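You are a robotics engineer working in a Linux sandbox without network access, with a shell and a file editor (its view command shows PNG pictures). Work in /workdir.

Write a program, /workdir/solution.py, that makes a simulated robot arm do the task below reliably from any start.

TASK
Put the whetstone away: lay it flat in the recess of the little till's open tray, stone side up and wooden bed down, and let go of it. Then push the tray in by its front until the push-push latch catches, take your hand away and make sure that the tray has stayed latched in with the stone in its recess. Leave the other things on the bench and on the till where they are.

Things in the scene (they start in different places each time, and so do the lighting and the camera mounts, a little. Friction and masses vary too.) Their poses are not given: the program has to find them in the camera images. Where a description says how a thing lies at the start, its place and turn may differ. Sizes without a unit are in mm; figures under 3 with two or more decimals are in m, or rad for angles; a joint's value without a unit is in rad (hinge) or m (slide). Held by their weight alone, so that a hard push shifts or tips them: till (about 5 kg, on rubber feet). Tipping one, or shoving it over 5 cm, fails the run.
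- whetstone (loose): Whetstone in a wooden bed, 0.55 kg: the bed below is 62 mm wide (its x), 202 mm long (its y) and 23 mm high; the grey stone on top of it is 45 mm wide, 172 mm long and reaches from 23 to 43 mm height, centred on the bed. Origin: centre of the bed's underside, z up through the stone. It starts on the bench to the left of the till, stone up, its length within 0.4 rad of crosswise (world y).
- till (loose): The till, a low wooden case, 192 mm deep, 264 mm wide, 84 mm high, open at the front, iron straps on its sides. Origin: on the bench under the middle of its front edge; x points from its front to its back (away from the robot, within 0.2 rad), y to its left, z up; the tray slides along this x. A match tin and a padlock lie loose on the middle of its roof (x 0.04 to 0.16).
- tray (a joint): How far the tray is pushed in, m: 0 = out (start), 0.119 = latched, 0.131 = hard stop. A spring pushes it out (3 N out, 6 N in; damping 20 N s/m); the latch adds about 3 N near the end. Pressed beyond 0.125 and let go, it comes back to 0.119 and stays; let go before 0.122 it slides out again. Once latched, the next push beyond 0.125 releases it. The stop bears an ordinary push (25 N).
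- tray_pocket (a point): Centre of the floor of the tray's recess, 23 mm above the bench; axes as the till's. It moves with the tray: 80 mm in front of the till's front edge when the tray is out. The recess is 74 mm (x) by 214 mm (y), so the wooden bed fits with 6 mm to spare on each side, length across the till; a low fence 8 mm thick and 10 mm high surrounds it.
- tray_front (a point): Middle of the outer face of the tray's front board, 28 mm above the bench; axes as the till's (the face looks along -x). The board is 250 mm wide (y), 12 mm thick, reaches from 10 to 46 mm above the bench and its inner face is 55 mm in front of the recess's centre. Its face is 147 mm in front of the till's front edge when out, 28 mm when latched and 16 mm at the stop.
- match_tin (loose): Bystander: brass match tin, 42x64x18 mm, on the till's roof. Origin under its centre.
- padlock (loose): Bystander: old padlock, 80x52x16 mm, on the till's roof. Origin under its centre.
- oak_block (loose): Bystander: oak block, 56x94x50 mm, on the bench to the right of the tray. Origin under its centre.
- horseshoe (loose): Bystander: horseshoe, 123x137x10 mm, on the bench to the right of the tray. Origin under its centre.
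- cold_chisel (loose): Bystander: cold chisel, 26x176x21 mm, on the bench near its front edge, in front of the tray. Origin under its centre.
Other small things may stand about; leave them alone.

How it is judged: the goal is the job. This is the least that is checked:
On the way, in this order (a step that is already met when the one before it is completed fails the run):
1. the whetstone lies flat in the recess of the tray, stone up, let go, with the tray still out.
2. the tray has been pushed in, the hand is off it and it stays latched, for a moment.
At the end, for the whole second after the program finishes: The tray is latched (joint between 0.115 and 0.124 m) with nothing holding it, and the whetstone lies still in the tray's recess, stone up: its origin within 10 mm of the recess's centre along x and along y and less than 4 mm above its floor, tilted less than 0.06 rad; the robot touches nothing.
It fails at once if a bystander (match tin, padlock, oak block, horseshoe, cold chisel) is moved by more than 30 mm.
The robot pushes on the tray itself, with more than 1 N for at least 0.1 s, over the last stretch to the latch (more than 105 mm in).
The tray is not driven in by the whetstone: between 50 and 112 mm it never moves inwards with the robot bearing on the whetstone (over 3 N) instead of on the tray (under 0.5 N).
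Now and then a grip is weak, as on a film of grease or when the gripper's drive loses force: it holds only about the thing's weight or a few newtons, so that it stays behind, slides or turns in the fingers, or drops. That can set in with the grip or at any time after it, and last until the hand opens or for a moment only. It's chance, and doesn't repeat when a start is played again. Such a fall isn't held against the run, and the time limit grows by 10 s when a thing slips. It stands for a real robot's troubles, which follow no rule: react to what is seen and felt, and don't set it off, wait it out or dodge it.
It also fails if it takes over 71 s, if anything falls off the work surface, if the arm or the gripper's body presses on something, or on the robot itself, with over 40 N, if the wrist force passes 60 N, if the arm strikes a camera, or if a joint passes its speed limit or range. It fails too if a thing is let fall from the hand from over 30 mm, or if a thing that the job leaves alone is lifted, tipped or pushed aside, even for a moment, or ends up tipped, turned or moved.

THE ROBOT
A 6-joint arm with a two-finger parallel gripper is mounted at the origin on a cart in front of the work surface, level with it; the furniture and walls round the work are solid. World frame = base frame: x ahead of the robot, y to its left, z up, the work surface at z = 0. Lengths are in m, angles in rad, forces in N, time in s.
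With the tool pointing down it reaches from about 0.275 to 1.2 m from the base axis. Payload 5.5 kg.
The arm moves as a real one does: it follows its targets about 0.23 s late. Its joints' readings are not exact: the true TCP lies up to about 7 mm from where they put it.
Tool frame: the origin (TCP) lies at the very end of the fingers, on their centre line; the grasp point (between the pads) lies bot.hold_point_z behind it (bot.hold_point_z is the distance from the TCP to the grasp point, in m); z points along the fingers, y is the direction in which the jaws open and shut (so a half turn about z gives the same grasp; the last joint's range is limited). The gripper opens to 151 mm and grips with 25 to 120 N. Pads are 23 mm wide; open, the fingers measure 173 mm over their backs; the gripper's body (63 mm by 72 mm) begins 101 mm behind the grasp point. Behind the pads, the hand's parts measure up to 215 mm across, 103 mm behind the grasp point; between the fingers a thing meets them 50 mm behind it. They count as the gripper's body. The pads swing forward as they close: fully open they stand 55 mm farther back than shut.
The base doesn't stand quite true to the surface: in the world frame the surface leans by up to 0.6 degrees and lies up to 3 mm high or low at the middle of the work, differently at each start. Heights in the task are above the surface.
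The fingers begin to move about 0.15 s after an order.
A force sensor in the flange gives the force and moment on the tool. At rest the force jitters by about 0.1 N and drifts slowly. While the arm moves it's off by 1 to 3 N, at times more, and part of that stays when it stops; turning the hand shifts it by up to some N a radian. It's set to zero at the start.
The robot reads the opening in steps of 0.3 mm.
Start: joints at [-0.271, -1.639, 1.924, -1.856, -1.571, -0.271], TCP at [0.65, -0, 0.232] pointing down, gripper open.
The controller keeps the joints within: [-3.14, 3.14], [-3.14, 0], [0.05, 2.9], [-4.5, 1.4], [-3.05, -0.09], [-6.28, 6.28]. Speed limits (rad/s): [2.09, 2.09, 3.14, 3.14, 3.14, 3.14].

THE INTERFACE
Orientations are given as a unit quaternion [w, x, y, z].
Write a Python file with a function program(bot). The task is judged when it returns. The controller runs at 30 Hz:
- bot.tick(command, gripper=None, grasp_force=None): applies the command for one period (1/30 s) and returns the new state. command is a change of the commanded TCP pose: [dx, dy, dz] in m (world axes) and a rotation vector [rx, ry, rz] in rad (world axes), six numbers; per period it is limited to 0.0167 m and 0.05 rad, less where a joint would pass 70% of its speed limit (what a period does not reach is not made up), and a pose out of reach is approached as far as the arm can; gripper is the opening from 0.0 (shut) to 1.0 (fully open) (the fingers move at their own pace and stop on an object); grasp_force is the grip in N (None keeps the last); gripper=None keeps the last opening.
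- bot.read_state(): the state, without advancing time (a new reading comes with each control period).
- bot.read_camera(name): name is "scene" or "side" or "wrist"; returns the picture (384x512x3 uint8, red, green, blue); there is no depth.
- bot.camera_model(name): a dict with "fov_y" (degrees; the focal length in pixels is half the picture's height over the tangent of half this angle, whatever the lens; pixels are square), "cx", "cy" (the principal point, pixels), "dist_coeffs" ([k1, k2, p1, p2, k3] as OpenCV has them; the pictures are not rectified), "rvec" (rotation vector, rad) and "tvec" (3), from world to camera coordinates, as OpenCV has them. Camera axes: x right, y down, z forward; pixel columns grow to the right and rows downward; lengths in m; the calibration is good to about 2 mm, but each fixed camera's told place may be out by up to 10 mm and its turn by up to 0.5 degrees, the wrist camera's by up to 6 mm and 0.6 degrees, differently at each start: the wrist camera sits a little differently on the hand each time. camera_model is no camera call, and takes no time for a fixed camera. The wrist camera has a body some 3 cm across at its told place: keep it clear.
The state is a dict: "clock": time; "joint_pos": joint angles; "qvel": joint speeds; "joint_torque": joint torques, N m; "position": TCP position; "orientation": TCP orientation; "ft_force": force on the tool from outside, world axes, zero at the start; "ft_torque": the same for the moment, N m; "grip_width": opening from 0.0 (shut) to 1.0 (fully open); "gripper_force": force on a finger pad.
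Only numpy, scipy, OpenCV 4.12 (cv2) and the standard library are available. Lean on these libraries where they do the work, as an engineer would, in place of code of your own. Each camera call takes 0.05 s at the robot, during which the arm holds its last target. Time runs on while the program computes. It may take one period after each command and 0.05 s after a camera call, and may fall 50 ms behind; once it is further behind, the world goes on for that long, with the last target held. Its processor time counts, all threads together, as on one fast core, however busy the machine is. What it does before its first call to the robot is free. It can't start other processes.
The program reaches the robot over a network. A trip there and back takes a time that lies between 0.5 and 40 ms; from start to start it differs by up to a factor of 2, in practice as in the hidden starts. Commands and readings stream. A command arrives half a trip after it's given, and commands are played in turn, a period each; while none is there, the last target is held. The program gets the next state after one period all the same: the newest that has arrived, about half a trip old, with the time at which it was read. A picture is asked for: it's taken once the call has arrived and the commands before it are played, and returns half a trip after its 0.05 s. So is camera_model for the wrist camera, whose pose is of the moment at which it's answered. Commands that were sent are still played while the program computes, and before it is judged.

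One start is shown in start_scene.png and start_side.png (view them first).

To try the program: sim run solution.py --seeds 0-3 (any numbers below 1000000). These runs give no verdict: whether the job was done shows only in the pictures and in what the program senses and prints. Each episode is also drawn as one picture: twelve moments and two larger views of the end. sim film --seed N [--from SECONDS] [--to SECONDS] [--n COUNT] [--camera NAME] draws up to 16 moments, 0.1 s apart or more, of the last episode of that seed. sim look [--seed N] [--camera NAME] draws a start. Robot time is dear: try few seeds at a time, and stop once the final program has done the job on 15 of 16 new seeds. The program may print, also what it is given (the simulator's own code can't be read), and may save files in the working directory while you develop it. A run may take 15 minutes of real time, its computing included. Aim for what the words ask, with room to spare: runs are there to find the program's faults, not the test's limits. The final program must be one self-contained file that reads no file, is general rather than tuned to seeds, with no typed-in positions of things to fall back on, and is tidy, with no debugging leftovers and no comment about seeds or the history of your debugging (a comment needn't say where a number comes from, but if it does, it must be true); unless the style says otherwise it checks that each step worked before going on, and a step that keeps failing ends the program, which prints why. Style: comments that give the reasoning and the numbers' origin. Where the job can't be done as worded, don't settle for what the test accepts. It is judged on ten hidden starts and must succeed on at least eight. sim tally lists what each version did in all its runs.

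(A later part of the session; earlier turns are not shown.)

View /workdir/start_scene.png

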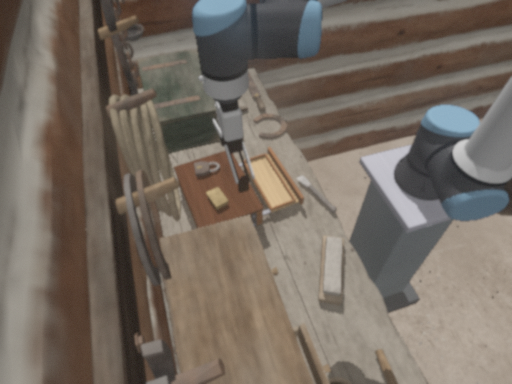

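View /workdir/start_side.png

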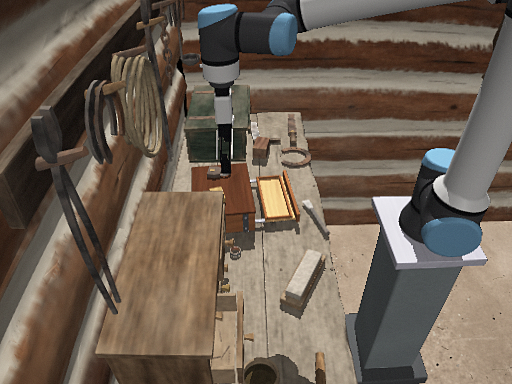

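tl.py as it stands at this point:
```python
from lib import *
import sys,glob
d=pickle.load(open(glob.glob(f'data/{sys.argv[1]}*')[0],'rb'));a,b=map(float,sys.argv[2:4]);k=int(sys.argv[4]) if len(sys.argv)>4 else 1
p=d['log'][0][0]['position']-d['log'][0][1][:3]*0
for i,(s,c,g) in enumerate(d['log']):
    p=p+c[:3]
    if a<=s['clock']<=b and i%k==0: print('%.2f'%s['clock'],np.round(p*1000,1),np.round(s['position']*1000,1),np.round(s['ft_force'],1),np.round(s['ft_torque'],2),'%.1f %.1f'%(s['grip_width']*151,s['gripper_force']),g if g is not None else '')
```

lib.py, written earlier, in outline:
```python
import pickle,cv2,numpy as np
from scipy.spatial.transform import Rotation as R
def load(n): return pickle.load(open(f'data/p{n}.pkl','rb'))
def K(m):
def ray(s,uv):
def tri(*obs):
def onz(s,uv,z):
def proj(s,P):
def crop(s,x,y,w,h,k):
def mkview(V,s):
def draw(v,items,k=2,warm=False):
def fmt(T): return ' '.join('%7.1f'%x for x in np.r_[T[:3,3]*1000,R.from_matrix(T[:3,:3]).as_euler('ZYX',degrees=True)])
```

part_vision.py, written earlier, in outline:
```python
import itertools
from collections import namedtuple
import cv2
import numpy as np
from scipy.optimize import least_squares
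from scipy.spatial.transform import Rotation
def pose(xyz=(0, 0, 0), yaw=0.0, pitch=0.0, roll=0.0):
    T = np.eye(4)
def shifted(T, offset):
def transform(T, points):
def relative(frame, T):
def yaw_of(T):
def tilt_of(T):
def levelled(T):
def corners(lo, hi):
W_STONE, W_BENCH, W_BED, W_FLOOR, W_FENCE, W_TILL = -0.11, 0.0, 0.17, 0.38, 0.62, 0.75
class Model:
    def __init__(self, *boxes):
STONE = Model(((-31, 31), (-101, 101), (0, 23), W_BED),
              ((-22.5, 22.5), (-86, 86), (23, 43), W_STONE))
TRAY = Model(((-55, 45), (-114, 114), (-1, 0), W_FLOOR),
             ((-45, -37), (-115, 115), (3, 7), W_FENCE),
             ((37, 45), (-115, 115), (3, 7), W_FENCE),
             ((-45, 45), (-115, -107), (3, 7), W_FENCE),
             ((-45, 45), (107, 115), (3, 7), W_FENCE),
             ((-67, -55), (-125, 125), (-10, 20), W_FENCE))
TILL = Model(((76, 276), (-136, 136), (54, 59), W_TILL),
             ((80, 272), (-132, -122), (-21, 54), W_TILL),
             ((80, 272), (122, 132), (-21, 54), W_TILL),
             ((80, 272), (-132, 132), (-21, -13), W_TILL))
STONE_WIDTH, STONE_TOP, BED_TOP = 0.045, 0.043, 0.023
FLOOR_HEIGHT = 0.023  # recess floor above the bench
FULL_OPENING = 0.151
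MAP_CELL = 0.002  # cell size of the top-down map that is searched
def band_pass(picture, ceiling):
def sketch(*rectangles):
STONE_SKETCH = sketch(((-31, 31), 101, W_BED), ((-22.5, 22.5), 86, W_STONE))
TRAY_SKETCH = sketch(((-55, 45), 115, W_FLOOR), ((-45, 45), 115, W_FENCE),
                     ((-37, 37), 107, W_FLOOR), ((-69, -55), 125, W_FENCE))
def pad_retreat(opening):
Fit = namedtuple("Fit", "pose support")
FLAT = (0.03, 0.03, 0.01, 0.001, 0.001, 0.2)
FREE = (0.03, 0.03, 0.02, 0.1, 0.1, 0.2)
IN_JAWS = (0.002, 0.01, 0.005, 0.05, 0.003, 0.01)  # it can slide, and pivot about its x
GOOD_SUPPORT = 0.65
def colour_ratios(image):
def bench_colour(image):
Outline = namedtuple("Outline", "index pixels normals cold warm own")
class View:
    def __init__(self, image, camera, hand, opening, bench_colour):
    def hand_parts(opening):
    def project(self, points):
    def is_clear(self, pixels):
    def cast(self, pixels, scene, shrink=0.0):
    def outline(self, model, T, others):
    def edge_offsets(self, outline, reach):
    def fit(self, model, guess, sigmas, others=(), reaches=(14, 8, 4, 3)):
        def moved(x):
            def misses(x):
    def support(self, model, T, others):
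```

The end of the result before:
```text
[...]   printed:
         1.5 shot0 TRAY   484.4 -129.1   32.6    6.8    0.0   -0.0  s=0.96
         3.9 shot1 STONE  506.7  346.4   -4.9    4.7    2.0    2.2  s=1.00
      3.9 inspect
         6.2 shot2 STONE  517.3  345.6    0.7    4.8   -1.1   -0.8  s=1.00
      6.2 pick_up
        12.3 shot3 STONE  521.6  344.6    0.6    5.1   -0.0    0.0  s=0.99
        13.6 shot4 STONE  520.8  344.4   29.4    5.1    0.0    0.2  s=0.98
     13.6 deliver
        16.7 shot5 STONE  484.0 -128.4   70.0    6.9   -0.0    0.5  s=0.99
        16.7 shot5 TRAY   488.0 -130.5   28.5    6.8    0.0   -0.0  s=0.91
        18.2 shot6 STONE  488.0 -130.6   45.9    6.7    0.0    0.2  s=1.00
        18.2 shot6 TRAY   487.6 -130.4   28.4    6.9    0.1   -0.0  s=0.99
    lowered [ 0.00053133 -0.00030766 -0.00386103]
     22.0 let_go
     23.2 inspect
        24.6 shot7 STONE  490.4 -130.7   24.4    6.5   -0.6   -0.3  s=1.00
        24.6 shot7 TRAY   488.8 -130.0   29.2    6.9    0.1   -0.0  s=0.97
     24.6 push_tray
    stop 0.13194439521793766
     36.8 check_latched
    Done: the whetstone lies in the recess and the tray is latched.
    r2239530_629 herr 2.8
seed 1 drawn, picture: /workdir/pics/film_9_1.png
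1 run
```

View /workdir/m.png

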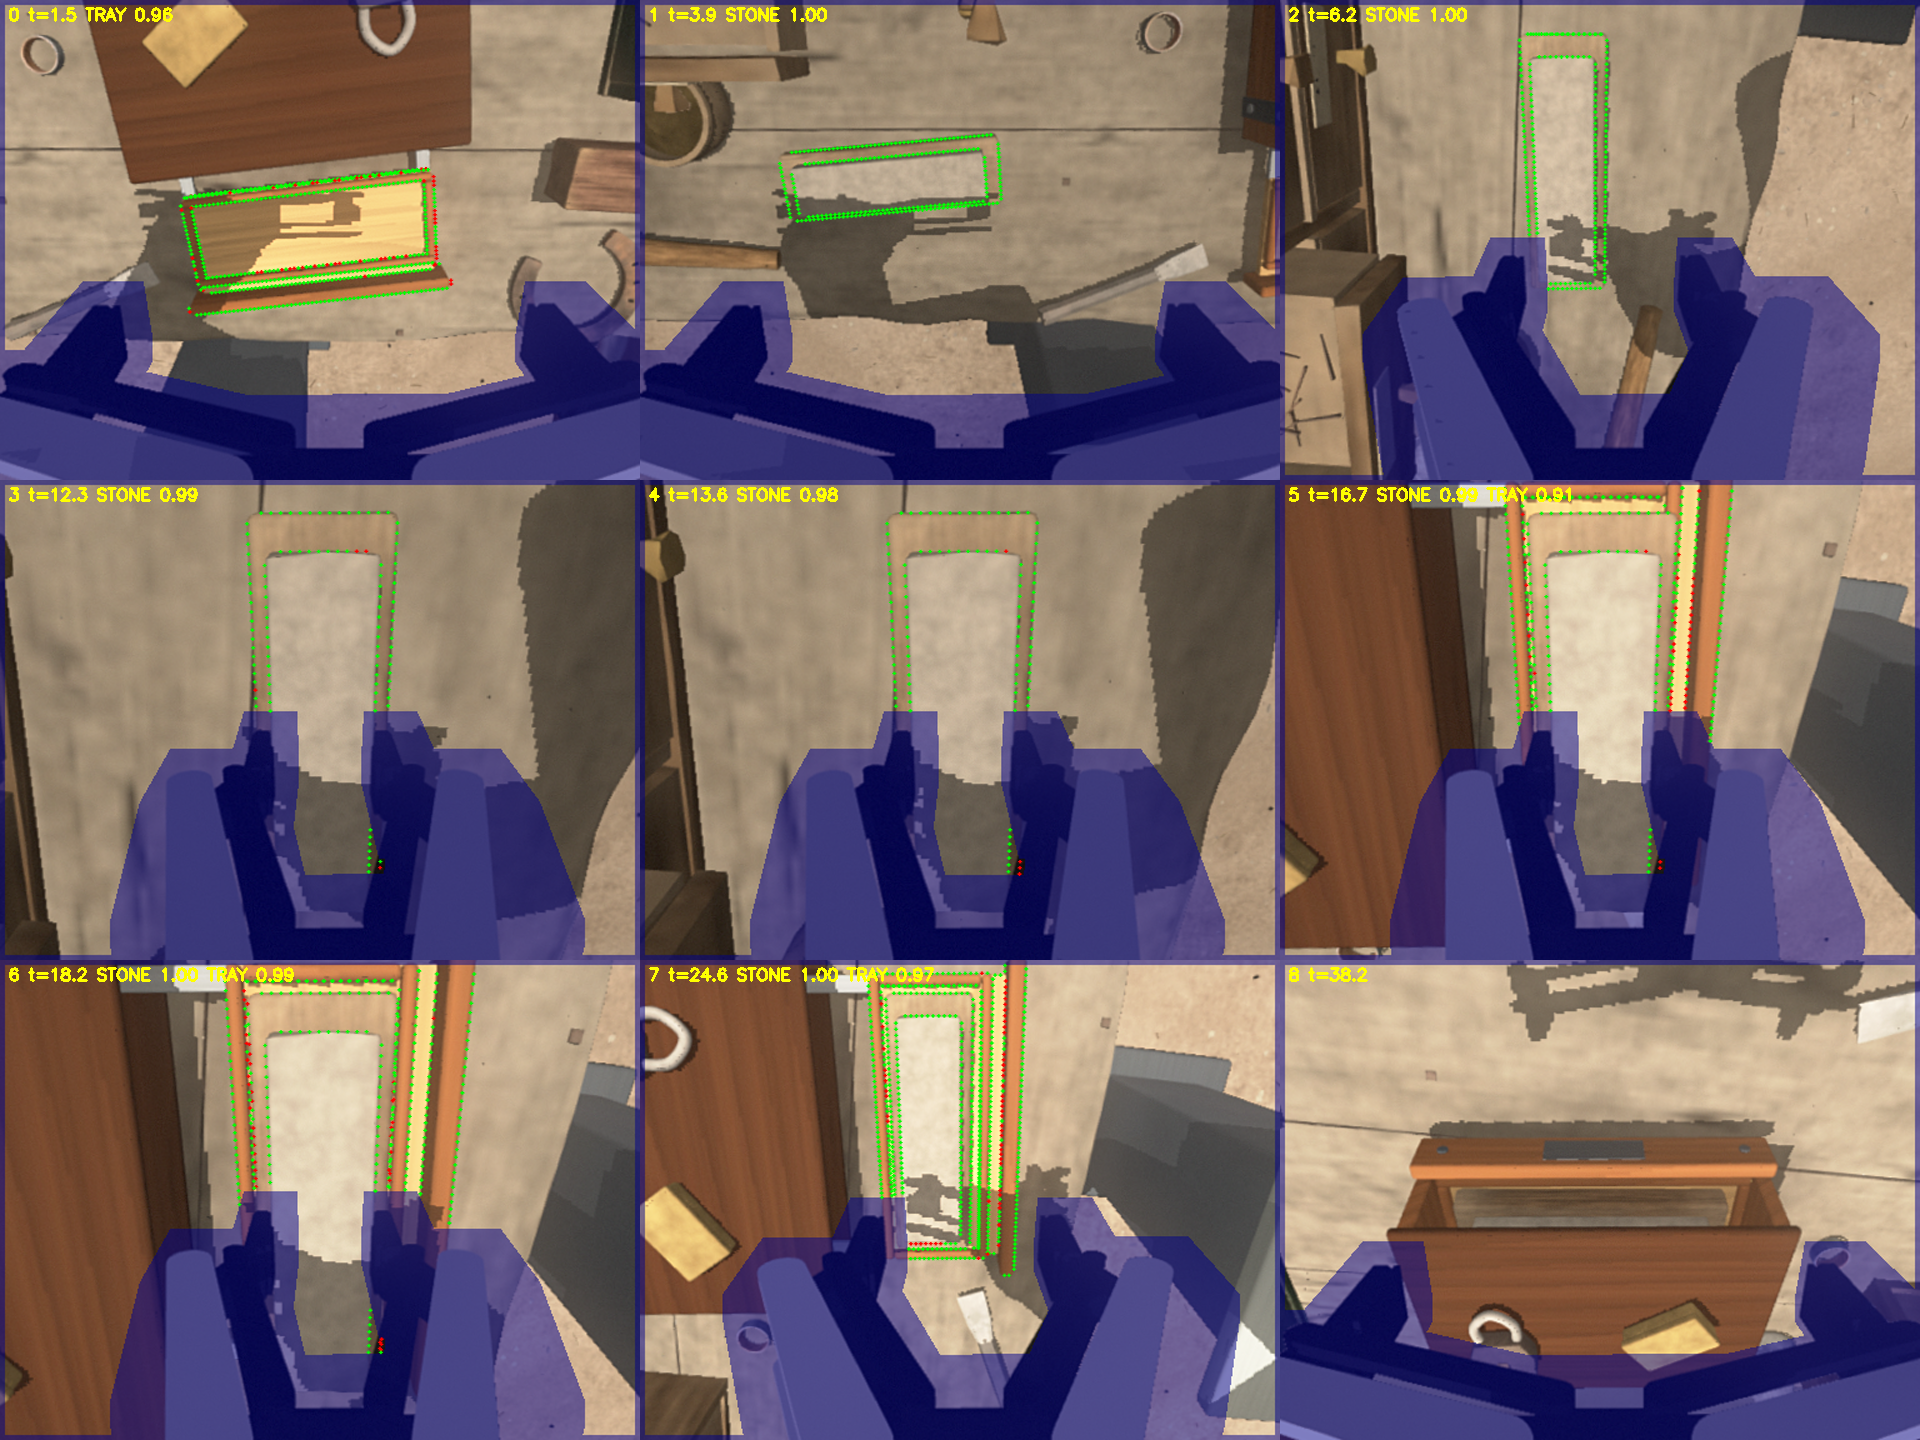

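```bash
cd /workdir; python3 tl.py r2239530 28.5 36 3;  python3 tl.py r2239530 20.8 22.6 2; python3 -c "
from lib import *
import part_vision as V
d=run('r2239530',V);s=d['shots'][8];v=mkview(V,s)
tray=[f for f in d['shots'][7]['fits'] if f[0]=='TRAY'][-1][1];stone=[f for f in d['shots'][7]['fits'] if f[0]=='STONE'][-1][1]
inn=tray@V.pose((.119,0,0));st=inn@V.relative(tray,stone)
till=v.fit(V.TILL,tray,V.FLAT,[(V.TRAY,inn),(V.STONE,st)],(20,14,8,4,3));print(fmt(till.pose),till.support)
t=v.fit(V.TRAY,till.pose@V.pose((.119,0,0)),V.FLAT,[(V.TILL,till.pose),(V.STONE,st)]);print(fmt(V.relative(till.pose,t.pose)),t.support)
st=t.pose@V.relative(tray,stone)
f=v.fit(V.STONE,st,V.FLAT,[(V.TILL,till.pose),(V.TRAY,t.pose)]);print(fmt(V.relative(t.pose,f.pose)),f.support)
it=[(V.TILL,till.pose),(V.TRAY,t.pose),(V.STONE,f.pose)]
it=[(*a,[b for b in it if b is not a]) for a in it]
cv2.imwrite('m.png',np.vstack([draw(v,it,3.5)[400:950],draw(v,[],3.5,True)[400:950]]))
"
```

View /workdir/m.png

View /workdir/pics/film_9_1.png

```text
28.57 [ 393.  -141.6   42.2] [ 393.  -141.6   42.3] [-5.7  6.8  0.2] [-0.02  0.29 -0.1 ] 0.0 0.0 
28.68 [ 394.5 -141.4   42.2] [ 393.  -141.5   42.2] [-5.9  6.9  0.1] [-0.02  0.31 -0.09] 0.0 0.0 
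28.77 [ 396.  -141.2   42.2] [ 393.6 -141.5   42.2] [-6.1  6.6  0.1] [-0.02  0.3  -0.1 ] 0.0 0.0 
28.88 [ 397.5 -141.    42.2] [ 394.6 -141.4   42.2] [-6.2  7.1  0.1] [-0.01  0.31 -0.1 ] -0.0 0.0 
28.98 [ 399.  -140.9   42.2] [ 395.9 -141.3   42.2] [-6.   7.3  0.1] [-0.01  0.3  -0.08] 0.0 0.0 
29.07 [ 400.5 -140.7   42.2] [ 397.3 -141.1   42.2] [-6.1  7.   0.1] [ 0.01  0.28 -0.08] 0.0 0.0 
29.18 [ 401.9 -140.5   42.2] [ 398.7 -140.9   42.2] [-6.7  7.2  0.1] [-0.01  0.29 -0.12] 0.0 0.0 
29.27 [ 403.4 -140.3   42.2] [ 400.2 -140.7   42.2] [-6.6  7.3 -0.1] [-0.    0.29 -0.09] 0.0 0.0 
29.38 [ 404.9 -140.1   42.2] [ 401.7 -140.6   42.2] [-6.6  7.8  0.2] [-0.    0.29 -0.1 ] 0.0 0.0 
29.48 [ 406.4 -140.    42.2] [ 403.2 -140.4   42.2] [-6.7  7.3 -0.2] [-0.02  0.29 -0.09] 0.0 0.0 
29.57 [ 404.  -140.3   42.2] [ 404.5 -140.2   42.1] [-9.1  6.8  1.7] [-0.15  1.49 -0.1 ] 0.0 1.6 
29.68 [ 404.  -140.3   42.2] [ 405.  -140.2   42.1] [-8.8  6.7  1.3] [-0.1   1.33 -0.09] 0.0 1.4 
29.77 [ 404.  -140.3   42.2] [ 404.5 -140.2   42.2] [-9.8  6.8  1.8] [-0.12  1.37 -0.1 ] 0.0 1.5 
29.88 [ 404.1 -140.2   42.2] [ 404.2 -140.3   42.2] [-8.1  6.7  1.1] [-0.08  0.99 -0.1 ] 0.0 1.0 
29.98 [ 405.5 -140.1   42.2] [ 404.1 -140.3   42.2] [-7.5  6.8  0.7] [-0.07  0.71 -0.1 ] 0.0 0.6 
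30.07 [ 408.4 -139.7   42.2] [ 404.4 -140.2   42.1] [-9.4  6.7  2.3] [-0.07  1.55 -0.09] 0.0 1.7 
30.18 [ 412.6 -139.2   42.2] [ 405.9 -140.1   42.1] [-10.4   7.4   1.8] [-0.05  1.67 -0.07] 0.0 1.8 
30.27 [ 418.  -138.5   42.2] [ 408.6 -139.7   42.1] [-10.3   7.    1.9] [-0.02  1.81 -0.1 ] 0.0 2.0 
30.38 [ 424.5 -137.8   42.2] [ 412.5 -139.2   42.1] [-10.1   7.5   2.4] [ 0.06  1.94 -0.05] 0.0 2.1 
30.48 [ 431.7 -136.9   42.2] [ 417.6 -138.6   42. ] [-10.2   7.6   2.7] [ 0.17  2.07 -0.07] 0.0 2.3 
30.57 [ 439.7 -135.9   42.2] [ 423.7 -137.8   42. ] [-10.3   7.4   2.1] [ 0.31  2.21 -0.04] 0.0 2.4 
30.68 [ 448.1 -134.9   42.2] [ 430.6 -136.9   42. ] [-11.6   8.4   2.7] [ 0.43  2.32 -0.02] 0.0 2.6 
30.77 [ 456.9 -133.8   42.2] [ 438.3 -136.    42. ] [-13.9   8.5   2.9] [ 0.6   2.45 -0.01] 0.0 2.8 
30.88 [ 465.8 -132.8   42.1] [ 446.4 -134.9   41.9] [-13.1   8.8   2.6] [0.74 2.57 0.01] 0.0 2.9 
30.98 [ 474.7 -131.7   42.1] [ 455.  -133.8   41.9] [-12.1   8.7   2.4] [0.89 2.68 0.02] 0.0 3.0 
31.07 [ 483.4 -130.6   42.1] [ 463.7 -132.8   41.9] [-12.1   9.5   2.9] [1.02 2.77 0.04] 0.0 3.1 
31.18 [ 491.7 -129.6   42.1] [ 472.4 -131.7   41.8] [-13.2  10.2   3.7] [1.15 2.83 0.05] 0.0 3.2 
31.27 [ 499.6 -128.7   42.1] [ 481.  -130.6   41.8] [-12.5   9.8   4.6] [1.28 2.89 0.08] 0.0 3.3 
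31.38 [ 506.7 -127.8   42.1] [ 489.3 -129.6   41.8] [-14.   10.5   5.2] [1.36 3.17 0.07] 0.0 3.6 
31.48 [ 513.  -127.    42.1] [ 497.  -128.6   41.7] [-14.7  11.1   5.3] [1.44 3.57 0.08] 0.0 4.2 
31.57 [ 518.2 -126.4   42.1] [ 504.1 -127.7   41.7] [-15.8  10.8   5.6] [1.52 3.94 0.1 ] 0.0 4.7 
31.68 [ 522.3 -125.9   42.1] [ 510.3 -126.8   41.6] [-16.8  10.9   6. ] [1.58 4.26 0.1 ] 0.0 5.2 
31.77 [ 524.9 -125.6   42.1] [ 515.6 -126.2   41.6] [-17.3  10.6   7.6] [1.62 4.48 0.13] 0.0 5.5 
31.88 [ 526.  -125.4   42.1] [ 519.7 -125.7   41.6] [-17.9  11.4   8.3] [1.64 4.52 0.13] 0.0 5.5 
31.98 [ 526.1 -125.4   42.1] [ 522.4 -125.3   41.5] [-18.3  11.5   8.9] [1.62 4.68 0.13] 0.0 5.8 
32.08 [ 526.1 -125.4   42.1] [ 524.1 -125.1   41.6] [-14.6  11.2   5.2] [1.57 3.31 0.11] 0.0 3.9 
32.17 [ 526.1 -125.4   42.1] [ 524.9 -125.    41.6] [-13.5  10.9   4.4] [1.53 2.91 0.08] 0.0 3.3 
32.27 [ 526.1 -125.4   42.1] [ 525.2 -125.    41.7] [-12.9  10.6   4.4] [1.49 2.74 0.08] 0.0 3.1 
32.38 [ 526.1 -125.4   42.1] [ 525.4 -125.    41.7] [-12.9  11.1   4.2] [1.52 2.79 0.08] 0.0 3.1 
32.48 [ 526.1 -125.4   42.1] [ 525.3 -125.    41.6] [-13.1  10.8   4.5] [1.54 2.8  0.08] 0.0 3.1 
32.58 [ 526.1 -125.4   42.1] [ 525.4 -125.    41.6] [-12.5  11.    4.2] [1.57 2.68 0.09] 0.0 3.0 
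32.67 [ 526.1 -125.4   42.1] [ 525.4 -125.    41.7] [-13.1  11.    3.8] [1.55 2.66 0.08] 0.0 2.9 
32.77 [ 526.1 -125.4   42.1] [ 525.5 -125.    41.7] [-13.1  11.2   3.9] [1.54 2.66 0.09] 0.0 3.0 
32.88 [ 526.2 -125.4   42.1] [ 525.4 -125.    41.6] [-13.1  11.    4.3] [1.54 2.66 0.08] 0.0 3.0 
32.98 [ 526.7 -125.4   42.1] [ 525.5 -125.    41.6] [-13.3  10.9   4.5] [1.54 2.78 0.09] 0.0 3.1 
33.08 [ 527.2 -125.3   42.1] [ 525.7 -125.    41.6] [-13.1  11.    4. ] [1.56 2.68 0.08] 0.0 3.0 
33.17 [ 527.7 -125.2   42.1] [ 526.1 -124.9   41.6] [-12.6  10.8   3.9] [1.57 2.53 0.09] 0.0 2.8 
33.27 [ 528.2 -125.2   42.1] [ 526.6 -124.9   41.6] [-12.1  10.4   2.9] [1.41 2.39 0.07] 0.0 2.6 
33.38 [ 528.7 -125.1   42.1] [ 527.1 -124.8   41.7] [-11.7  10.3   2.2] [1.42 2.1  0.07] 0.0 2.2 
33.48 [ 529.2 -125.1   42.1] [ 527.6 -124.8   41.6] [-9.9  9.4  0.4] [1.08 1.61 0.02] -0.0 1.5 
33.58 [ 529.7 -125.    42.1] [ 527.9 -124.9   41.6] [-15.1   8.    4.1] [ 0.45  3.43 -0.01] 0.0 4.0 
33.67 [ 530.2 -124.9   42.1] [ 528.3 -124.8   41.6] [-14.5   8.8   4. ] [0.59 3.38 0.  ] 0.0 4.0 
33.77 [ 530.7 -124.9   42.1] [ 528.8 -124.7   41.6] [-14.9   8.6   3.6] [ 0.59  3.44 -0.  ] 0.0 4.1 
33.88 [ 531.2 -124.8   42.1] [ 529.3 -124.7   41.6] [-15.1   8.3   4.4] [0.6 3.5 0. ] 0.0 4.2 
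33.98 [ 531.7 -124.8   42.1] [ 529.8 -124.6   41.6] [-14.8   8.    3.7] [0.59 3.53 0.02] 0.0 4.2 
34.08 [ 532.2 -124.7   42.1] [ 530.3 -124.6   41.6] [-15.    8.1   4.3] [0.6  3.55 0.02] 0.0 4.2 
34.17 [ 532.7 -124.6   42.1] [ 530.8 -124.5   41.6] [-15.1   8.3   4. ] [0.61 3.56 0.  ] 0.0 4.3 
34.27 [ 533.2 -124.6   42.1] [ 531.3 -124.4   41.6] [-15.3   8.6   4.6] [0.62 3.56 0.01] 0.0 4.3 
34.38 [ 533.7 -124.5   42.1] [ 531.8 -124.4   41.6] [-15.3   7.9   4.4] [0.62 3.59 0.01] 0.0 4.3 
34.48 [ 534.2 -124.5   42.1] [ 532.2 -124.3   41.6] [-15.2   8.6   4.4] [ 0.63  3.62 -0.01] 0.0 4.3 
34.58 [ 534.7 -124.4   42.1] [ 532.8 -124.3   41.6] [-15.4   8.5   4.9] [ 0.63  3.62 -0.  ] 0.0 4.3 
34.67 [ 535.2 -124.3   42.1] [ 533.3 -124.2   41.6] [-15.6   8.3   4.7] [0.65 3.66 0.01] 0.0 4.4 
34.77 [ 535.7 -124.3   42.1] [ 533.8 -124.1   41.6] [-15.3   8.5   4.4] [0.65 3.67 0.01] 0.0 4.4 
34.88 [ 536.2 -124.2   42.1] [ 534.2 -124.    41.5] [-15.1   8.2   4.5] [ 0.64  3.68 -0.01] 0.0 4.4 
34.98 [ 536.7 -124.2   42.1] [ 534.7 -124.    41.5] [-15.3   8.5   4.9] [0.64 3.7  0.02] 0.0 4.4 
35.08 [ 537.2 -124.1   42.1] [ 535.1 -124.    41.5] [-19.2   8.4   7. ] [0.6  5.   0.02] 0.0 6.2 
35.17 [ 535.  -124.4   42.1] [ 535.2 -124.    41.5] [-20.4   8.6   9.4] [0.71 5.63 0.04] 0.0 7.1 
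35.27 [ 535.  -124.4   42.1] [ 534.9 -124.    41.6] [-14.    8.5   3.7] [ 0.55  3.17 -0.01] 0.0 3.7 
35.38 [ 535.  -124.4   42.1] [ 534.6 -124.1   41.6] [-13.2   8.4   2.9] [ 0.46  3.04 -0.01] 0.0 3.5 
35.48 [ 529.9 -125.    42.1] [ 534.3 -124.1   41.6] [-13.1   8.4   3. ] [ 0.51  2.94 -0.01] 0.0 3.4 
35.58 [ 518.1 -126.4   42.1] [ 532.5 -124.4   41.6] [-11.2   8.6   1.6] [ 0.6   2.38 -0.02] 0.0 2.8 
35.67 [ 504.8 -128.    42.1] [ 526.5 -125.1   41.7] [-9.3  8.8  0.6] [ 0.65  1.99 -0.02] -0.0 2.3 
35.77 [ 494.7 -129.2   45.4] [ 517.2 -126.5   42. ] [-5.2  7.3 -0. ] [-0.01  0.22 -0.11] -0.0 0.0 
35.88 [ 491.5 -129.6   54.8] [ 506.8 -127.9   43.3] [-6.6  7.5 -0.5] [-0.01  0.36 -0.09] 0.0 0.0 
35.98 [ 489.6 -129.9   68.1] [ 498.8 -128.8   47.7] [-6.6  7.3 -0.5] [-0.03  0.39 -0.1 ] 0.0 0.0 
20.86 [ 484.5 -130.    53.4] [ 484.1 -129.7   54.5] [-6.1 -0.  -5.1] [ 0.01  0.01 -0.1 ] 42.4 72.7 
20.93 [ 484.5 -130.    53. ] [ 484.1 -129.7   54. ] [-6.   0.2 -4.7] [ 0.01  0.02 -0.1 ] 42.4 72.7 
20.99 [ 484.5 -130.    52.5] [ 484.1 -129.7   53.6] [-5.8  0.5 -5.2] [ 0.01  0.02 -0.1 ] 42.4 72.7 
21.06 [ 484.5 -130.    52. ] [ 484.  -129.7   53.1] [-6.1  0.5 -4.5] [ 0.02  0.02 -0.12] 42.4 72.7 
21.12 [ 484.5 -130.    51.6] [ 484.1 -129.7   52.6] [-6.   0.6 -4.8] [ 0.01  0.01 -0.09] 42.4 72.7 
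21.19 [ 484.5 -130.    51.1] [ 484.1 -129.7   52.1] [-5.9  0.7 -4.9] [ 0.01  0.02 -0.11] 42.4 72.7 
21.26 [ 484.5 -130.    50.6] [ 484.1 -129.7   51.7] [-5.8  0.7 -5.1] [ 0.02  0.02 -0.1 ] 42.4 72.7 
21.32 [ 484.5 -130.    50.2] [ 484.  -129.7   51.2] [-5.9  0.6 -5. ] [ 0.01  0.01 -0.09] 42.4 72.7 
21.39 [ 484.5 -130.    49.7] [ 484.1 -129.7   50.8] [-6.2  0.5 -4.7] [-0.    0.   -0.11] 42.4 72.7 
21.46 [ 484.5 -130.    49.2] [ 484.  -129.7   50.3] [-6.3  0.9 -4.5] [ 0.01  0.01 -0.11] 42.4 72.7 
21.52 [ 484.5 -130.    48.8] [ 484.1 -129.7   49.9] [-6.3  1.1 -3.6] [ 0.03  0.05 -0.1 ] 42.4 72.9 
21.59 [ 484.5 -130.    48.3] [ 484.1 -129.7   49.4] [-6.2  1.4 -2.2] [ 0.05  0.11 -0.12] 42.4 73.0 
21.66 [ 484.5 -130.    47.8] [ 484.2 -129.8   49.1] [-6.7  1.9 -0.9] [ 0.08  0.17 -0.13] 42.4 73.2 
21.73 [ 484.5 -130.    49.1] [ 484.3 -129.9   48.7] [-7.4  1.7  1.2] [ 0.16  0.26 -0.14] 42.4 73.4 
21.79 [ 484.5 -130.    49.1] [ 484.4 -130.    48.5] [-7.7  3.   3.9] [ 0.26  0.6  -0.13] 42.4 73.9 
21.86 [ 484.5 -130.    49.1] [ 484.4 -130.    48.6] [-7.   2.1  1.2] [-0.04  0.19 -0.13] 42.4 73.4 
21.93 [ 484.5 -130.    49.1] [ 484.4 -130.    48.7] [-6.4  0.8 -0.7] [-0.27  0.01 -0.13] 42.4 73.3 
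21.99 [ 484.5 -130.    49.1] [ 484.4 -130.    48.9] [-6.1  0.5 -0.8] [-0.39 -0.08 -0.12] 42.4 73.2 
22.06 [ 484.5 -130.    49.1] [ 484.4 -130.    49. ] [-6.2  0.4 -1.7] [-0.46 -0.14 -0.1 ] 42.4 73.2 
22.12 [ 484.5 -130.    49.1] [ 484.4 -130.    49. ] [-6.   0.2 -1.7] [-0.5  -0.18 -0.11] 42.4 73.1 
22.19 [ 484.5 -130.    49.1] [ 484.4 -129.9   48.9] [-5.8  0.9  0.4] [-0.01  0.03 -0.11] 48.6 0.0 
22.26 [ 484.5 -130.    49.1] [ 484.4 -130.    49. ] [-5.7  1.   0.3] [-0.01  0.01 -0.09] 58.7 0.0 
22.32 [ 484.5 -130.    49.1] [ 484.4 -130.    49.1] [-6.1  1.  -0.2] [-0.01  0.02 -0.09] 59.9 0.0 
22.39 [ 484.5 -130.    49.1] [ 484.4 -130.    49.1] [-5.8  0.6  0.4] [-0.01  0.02 -0.09] 59.9 0.0 
22.46 [ 484.5 -130.    51.5] [ 484.5 -130.    49.1] [-5.8  0.4  0.3] [-0.01  0.03 -0.1 ] 59.9 0.0 
22.52 [ 484.5 -130.    57.3] [ 484.4 -129.9   49.3] [-6.2  0.3  0. ] [-0.02  0.03 -0.09] 59.9 0.0 
22.59 [ 484.5 -130.    64.8] [ 484.3 -129.9   50.7] [-5.5  1.2  0.1] [-0.02  0.03 -0.11] 59.9 0.0 
  491.1  -138.5    29.6     7.3     0.1    -0.0 0.5166666666666667
  111.8    -0.7     4.9    -0.1    -0.0    -0.0 0.8823529411764706
    9.6    -1.7    -8.3    -0.5    -0.7    -0.3 0.5
```

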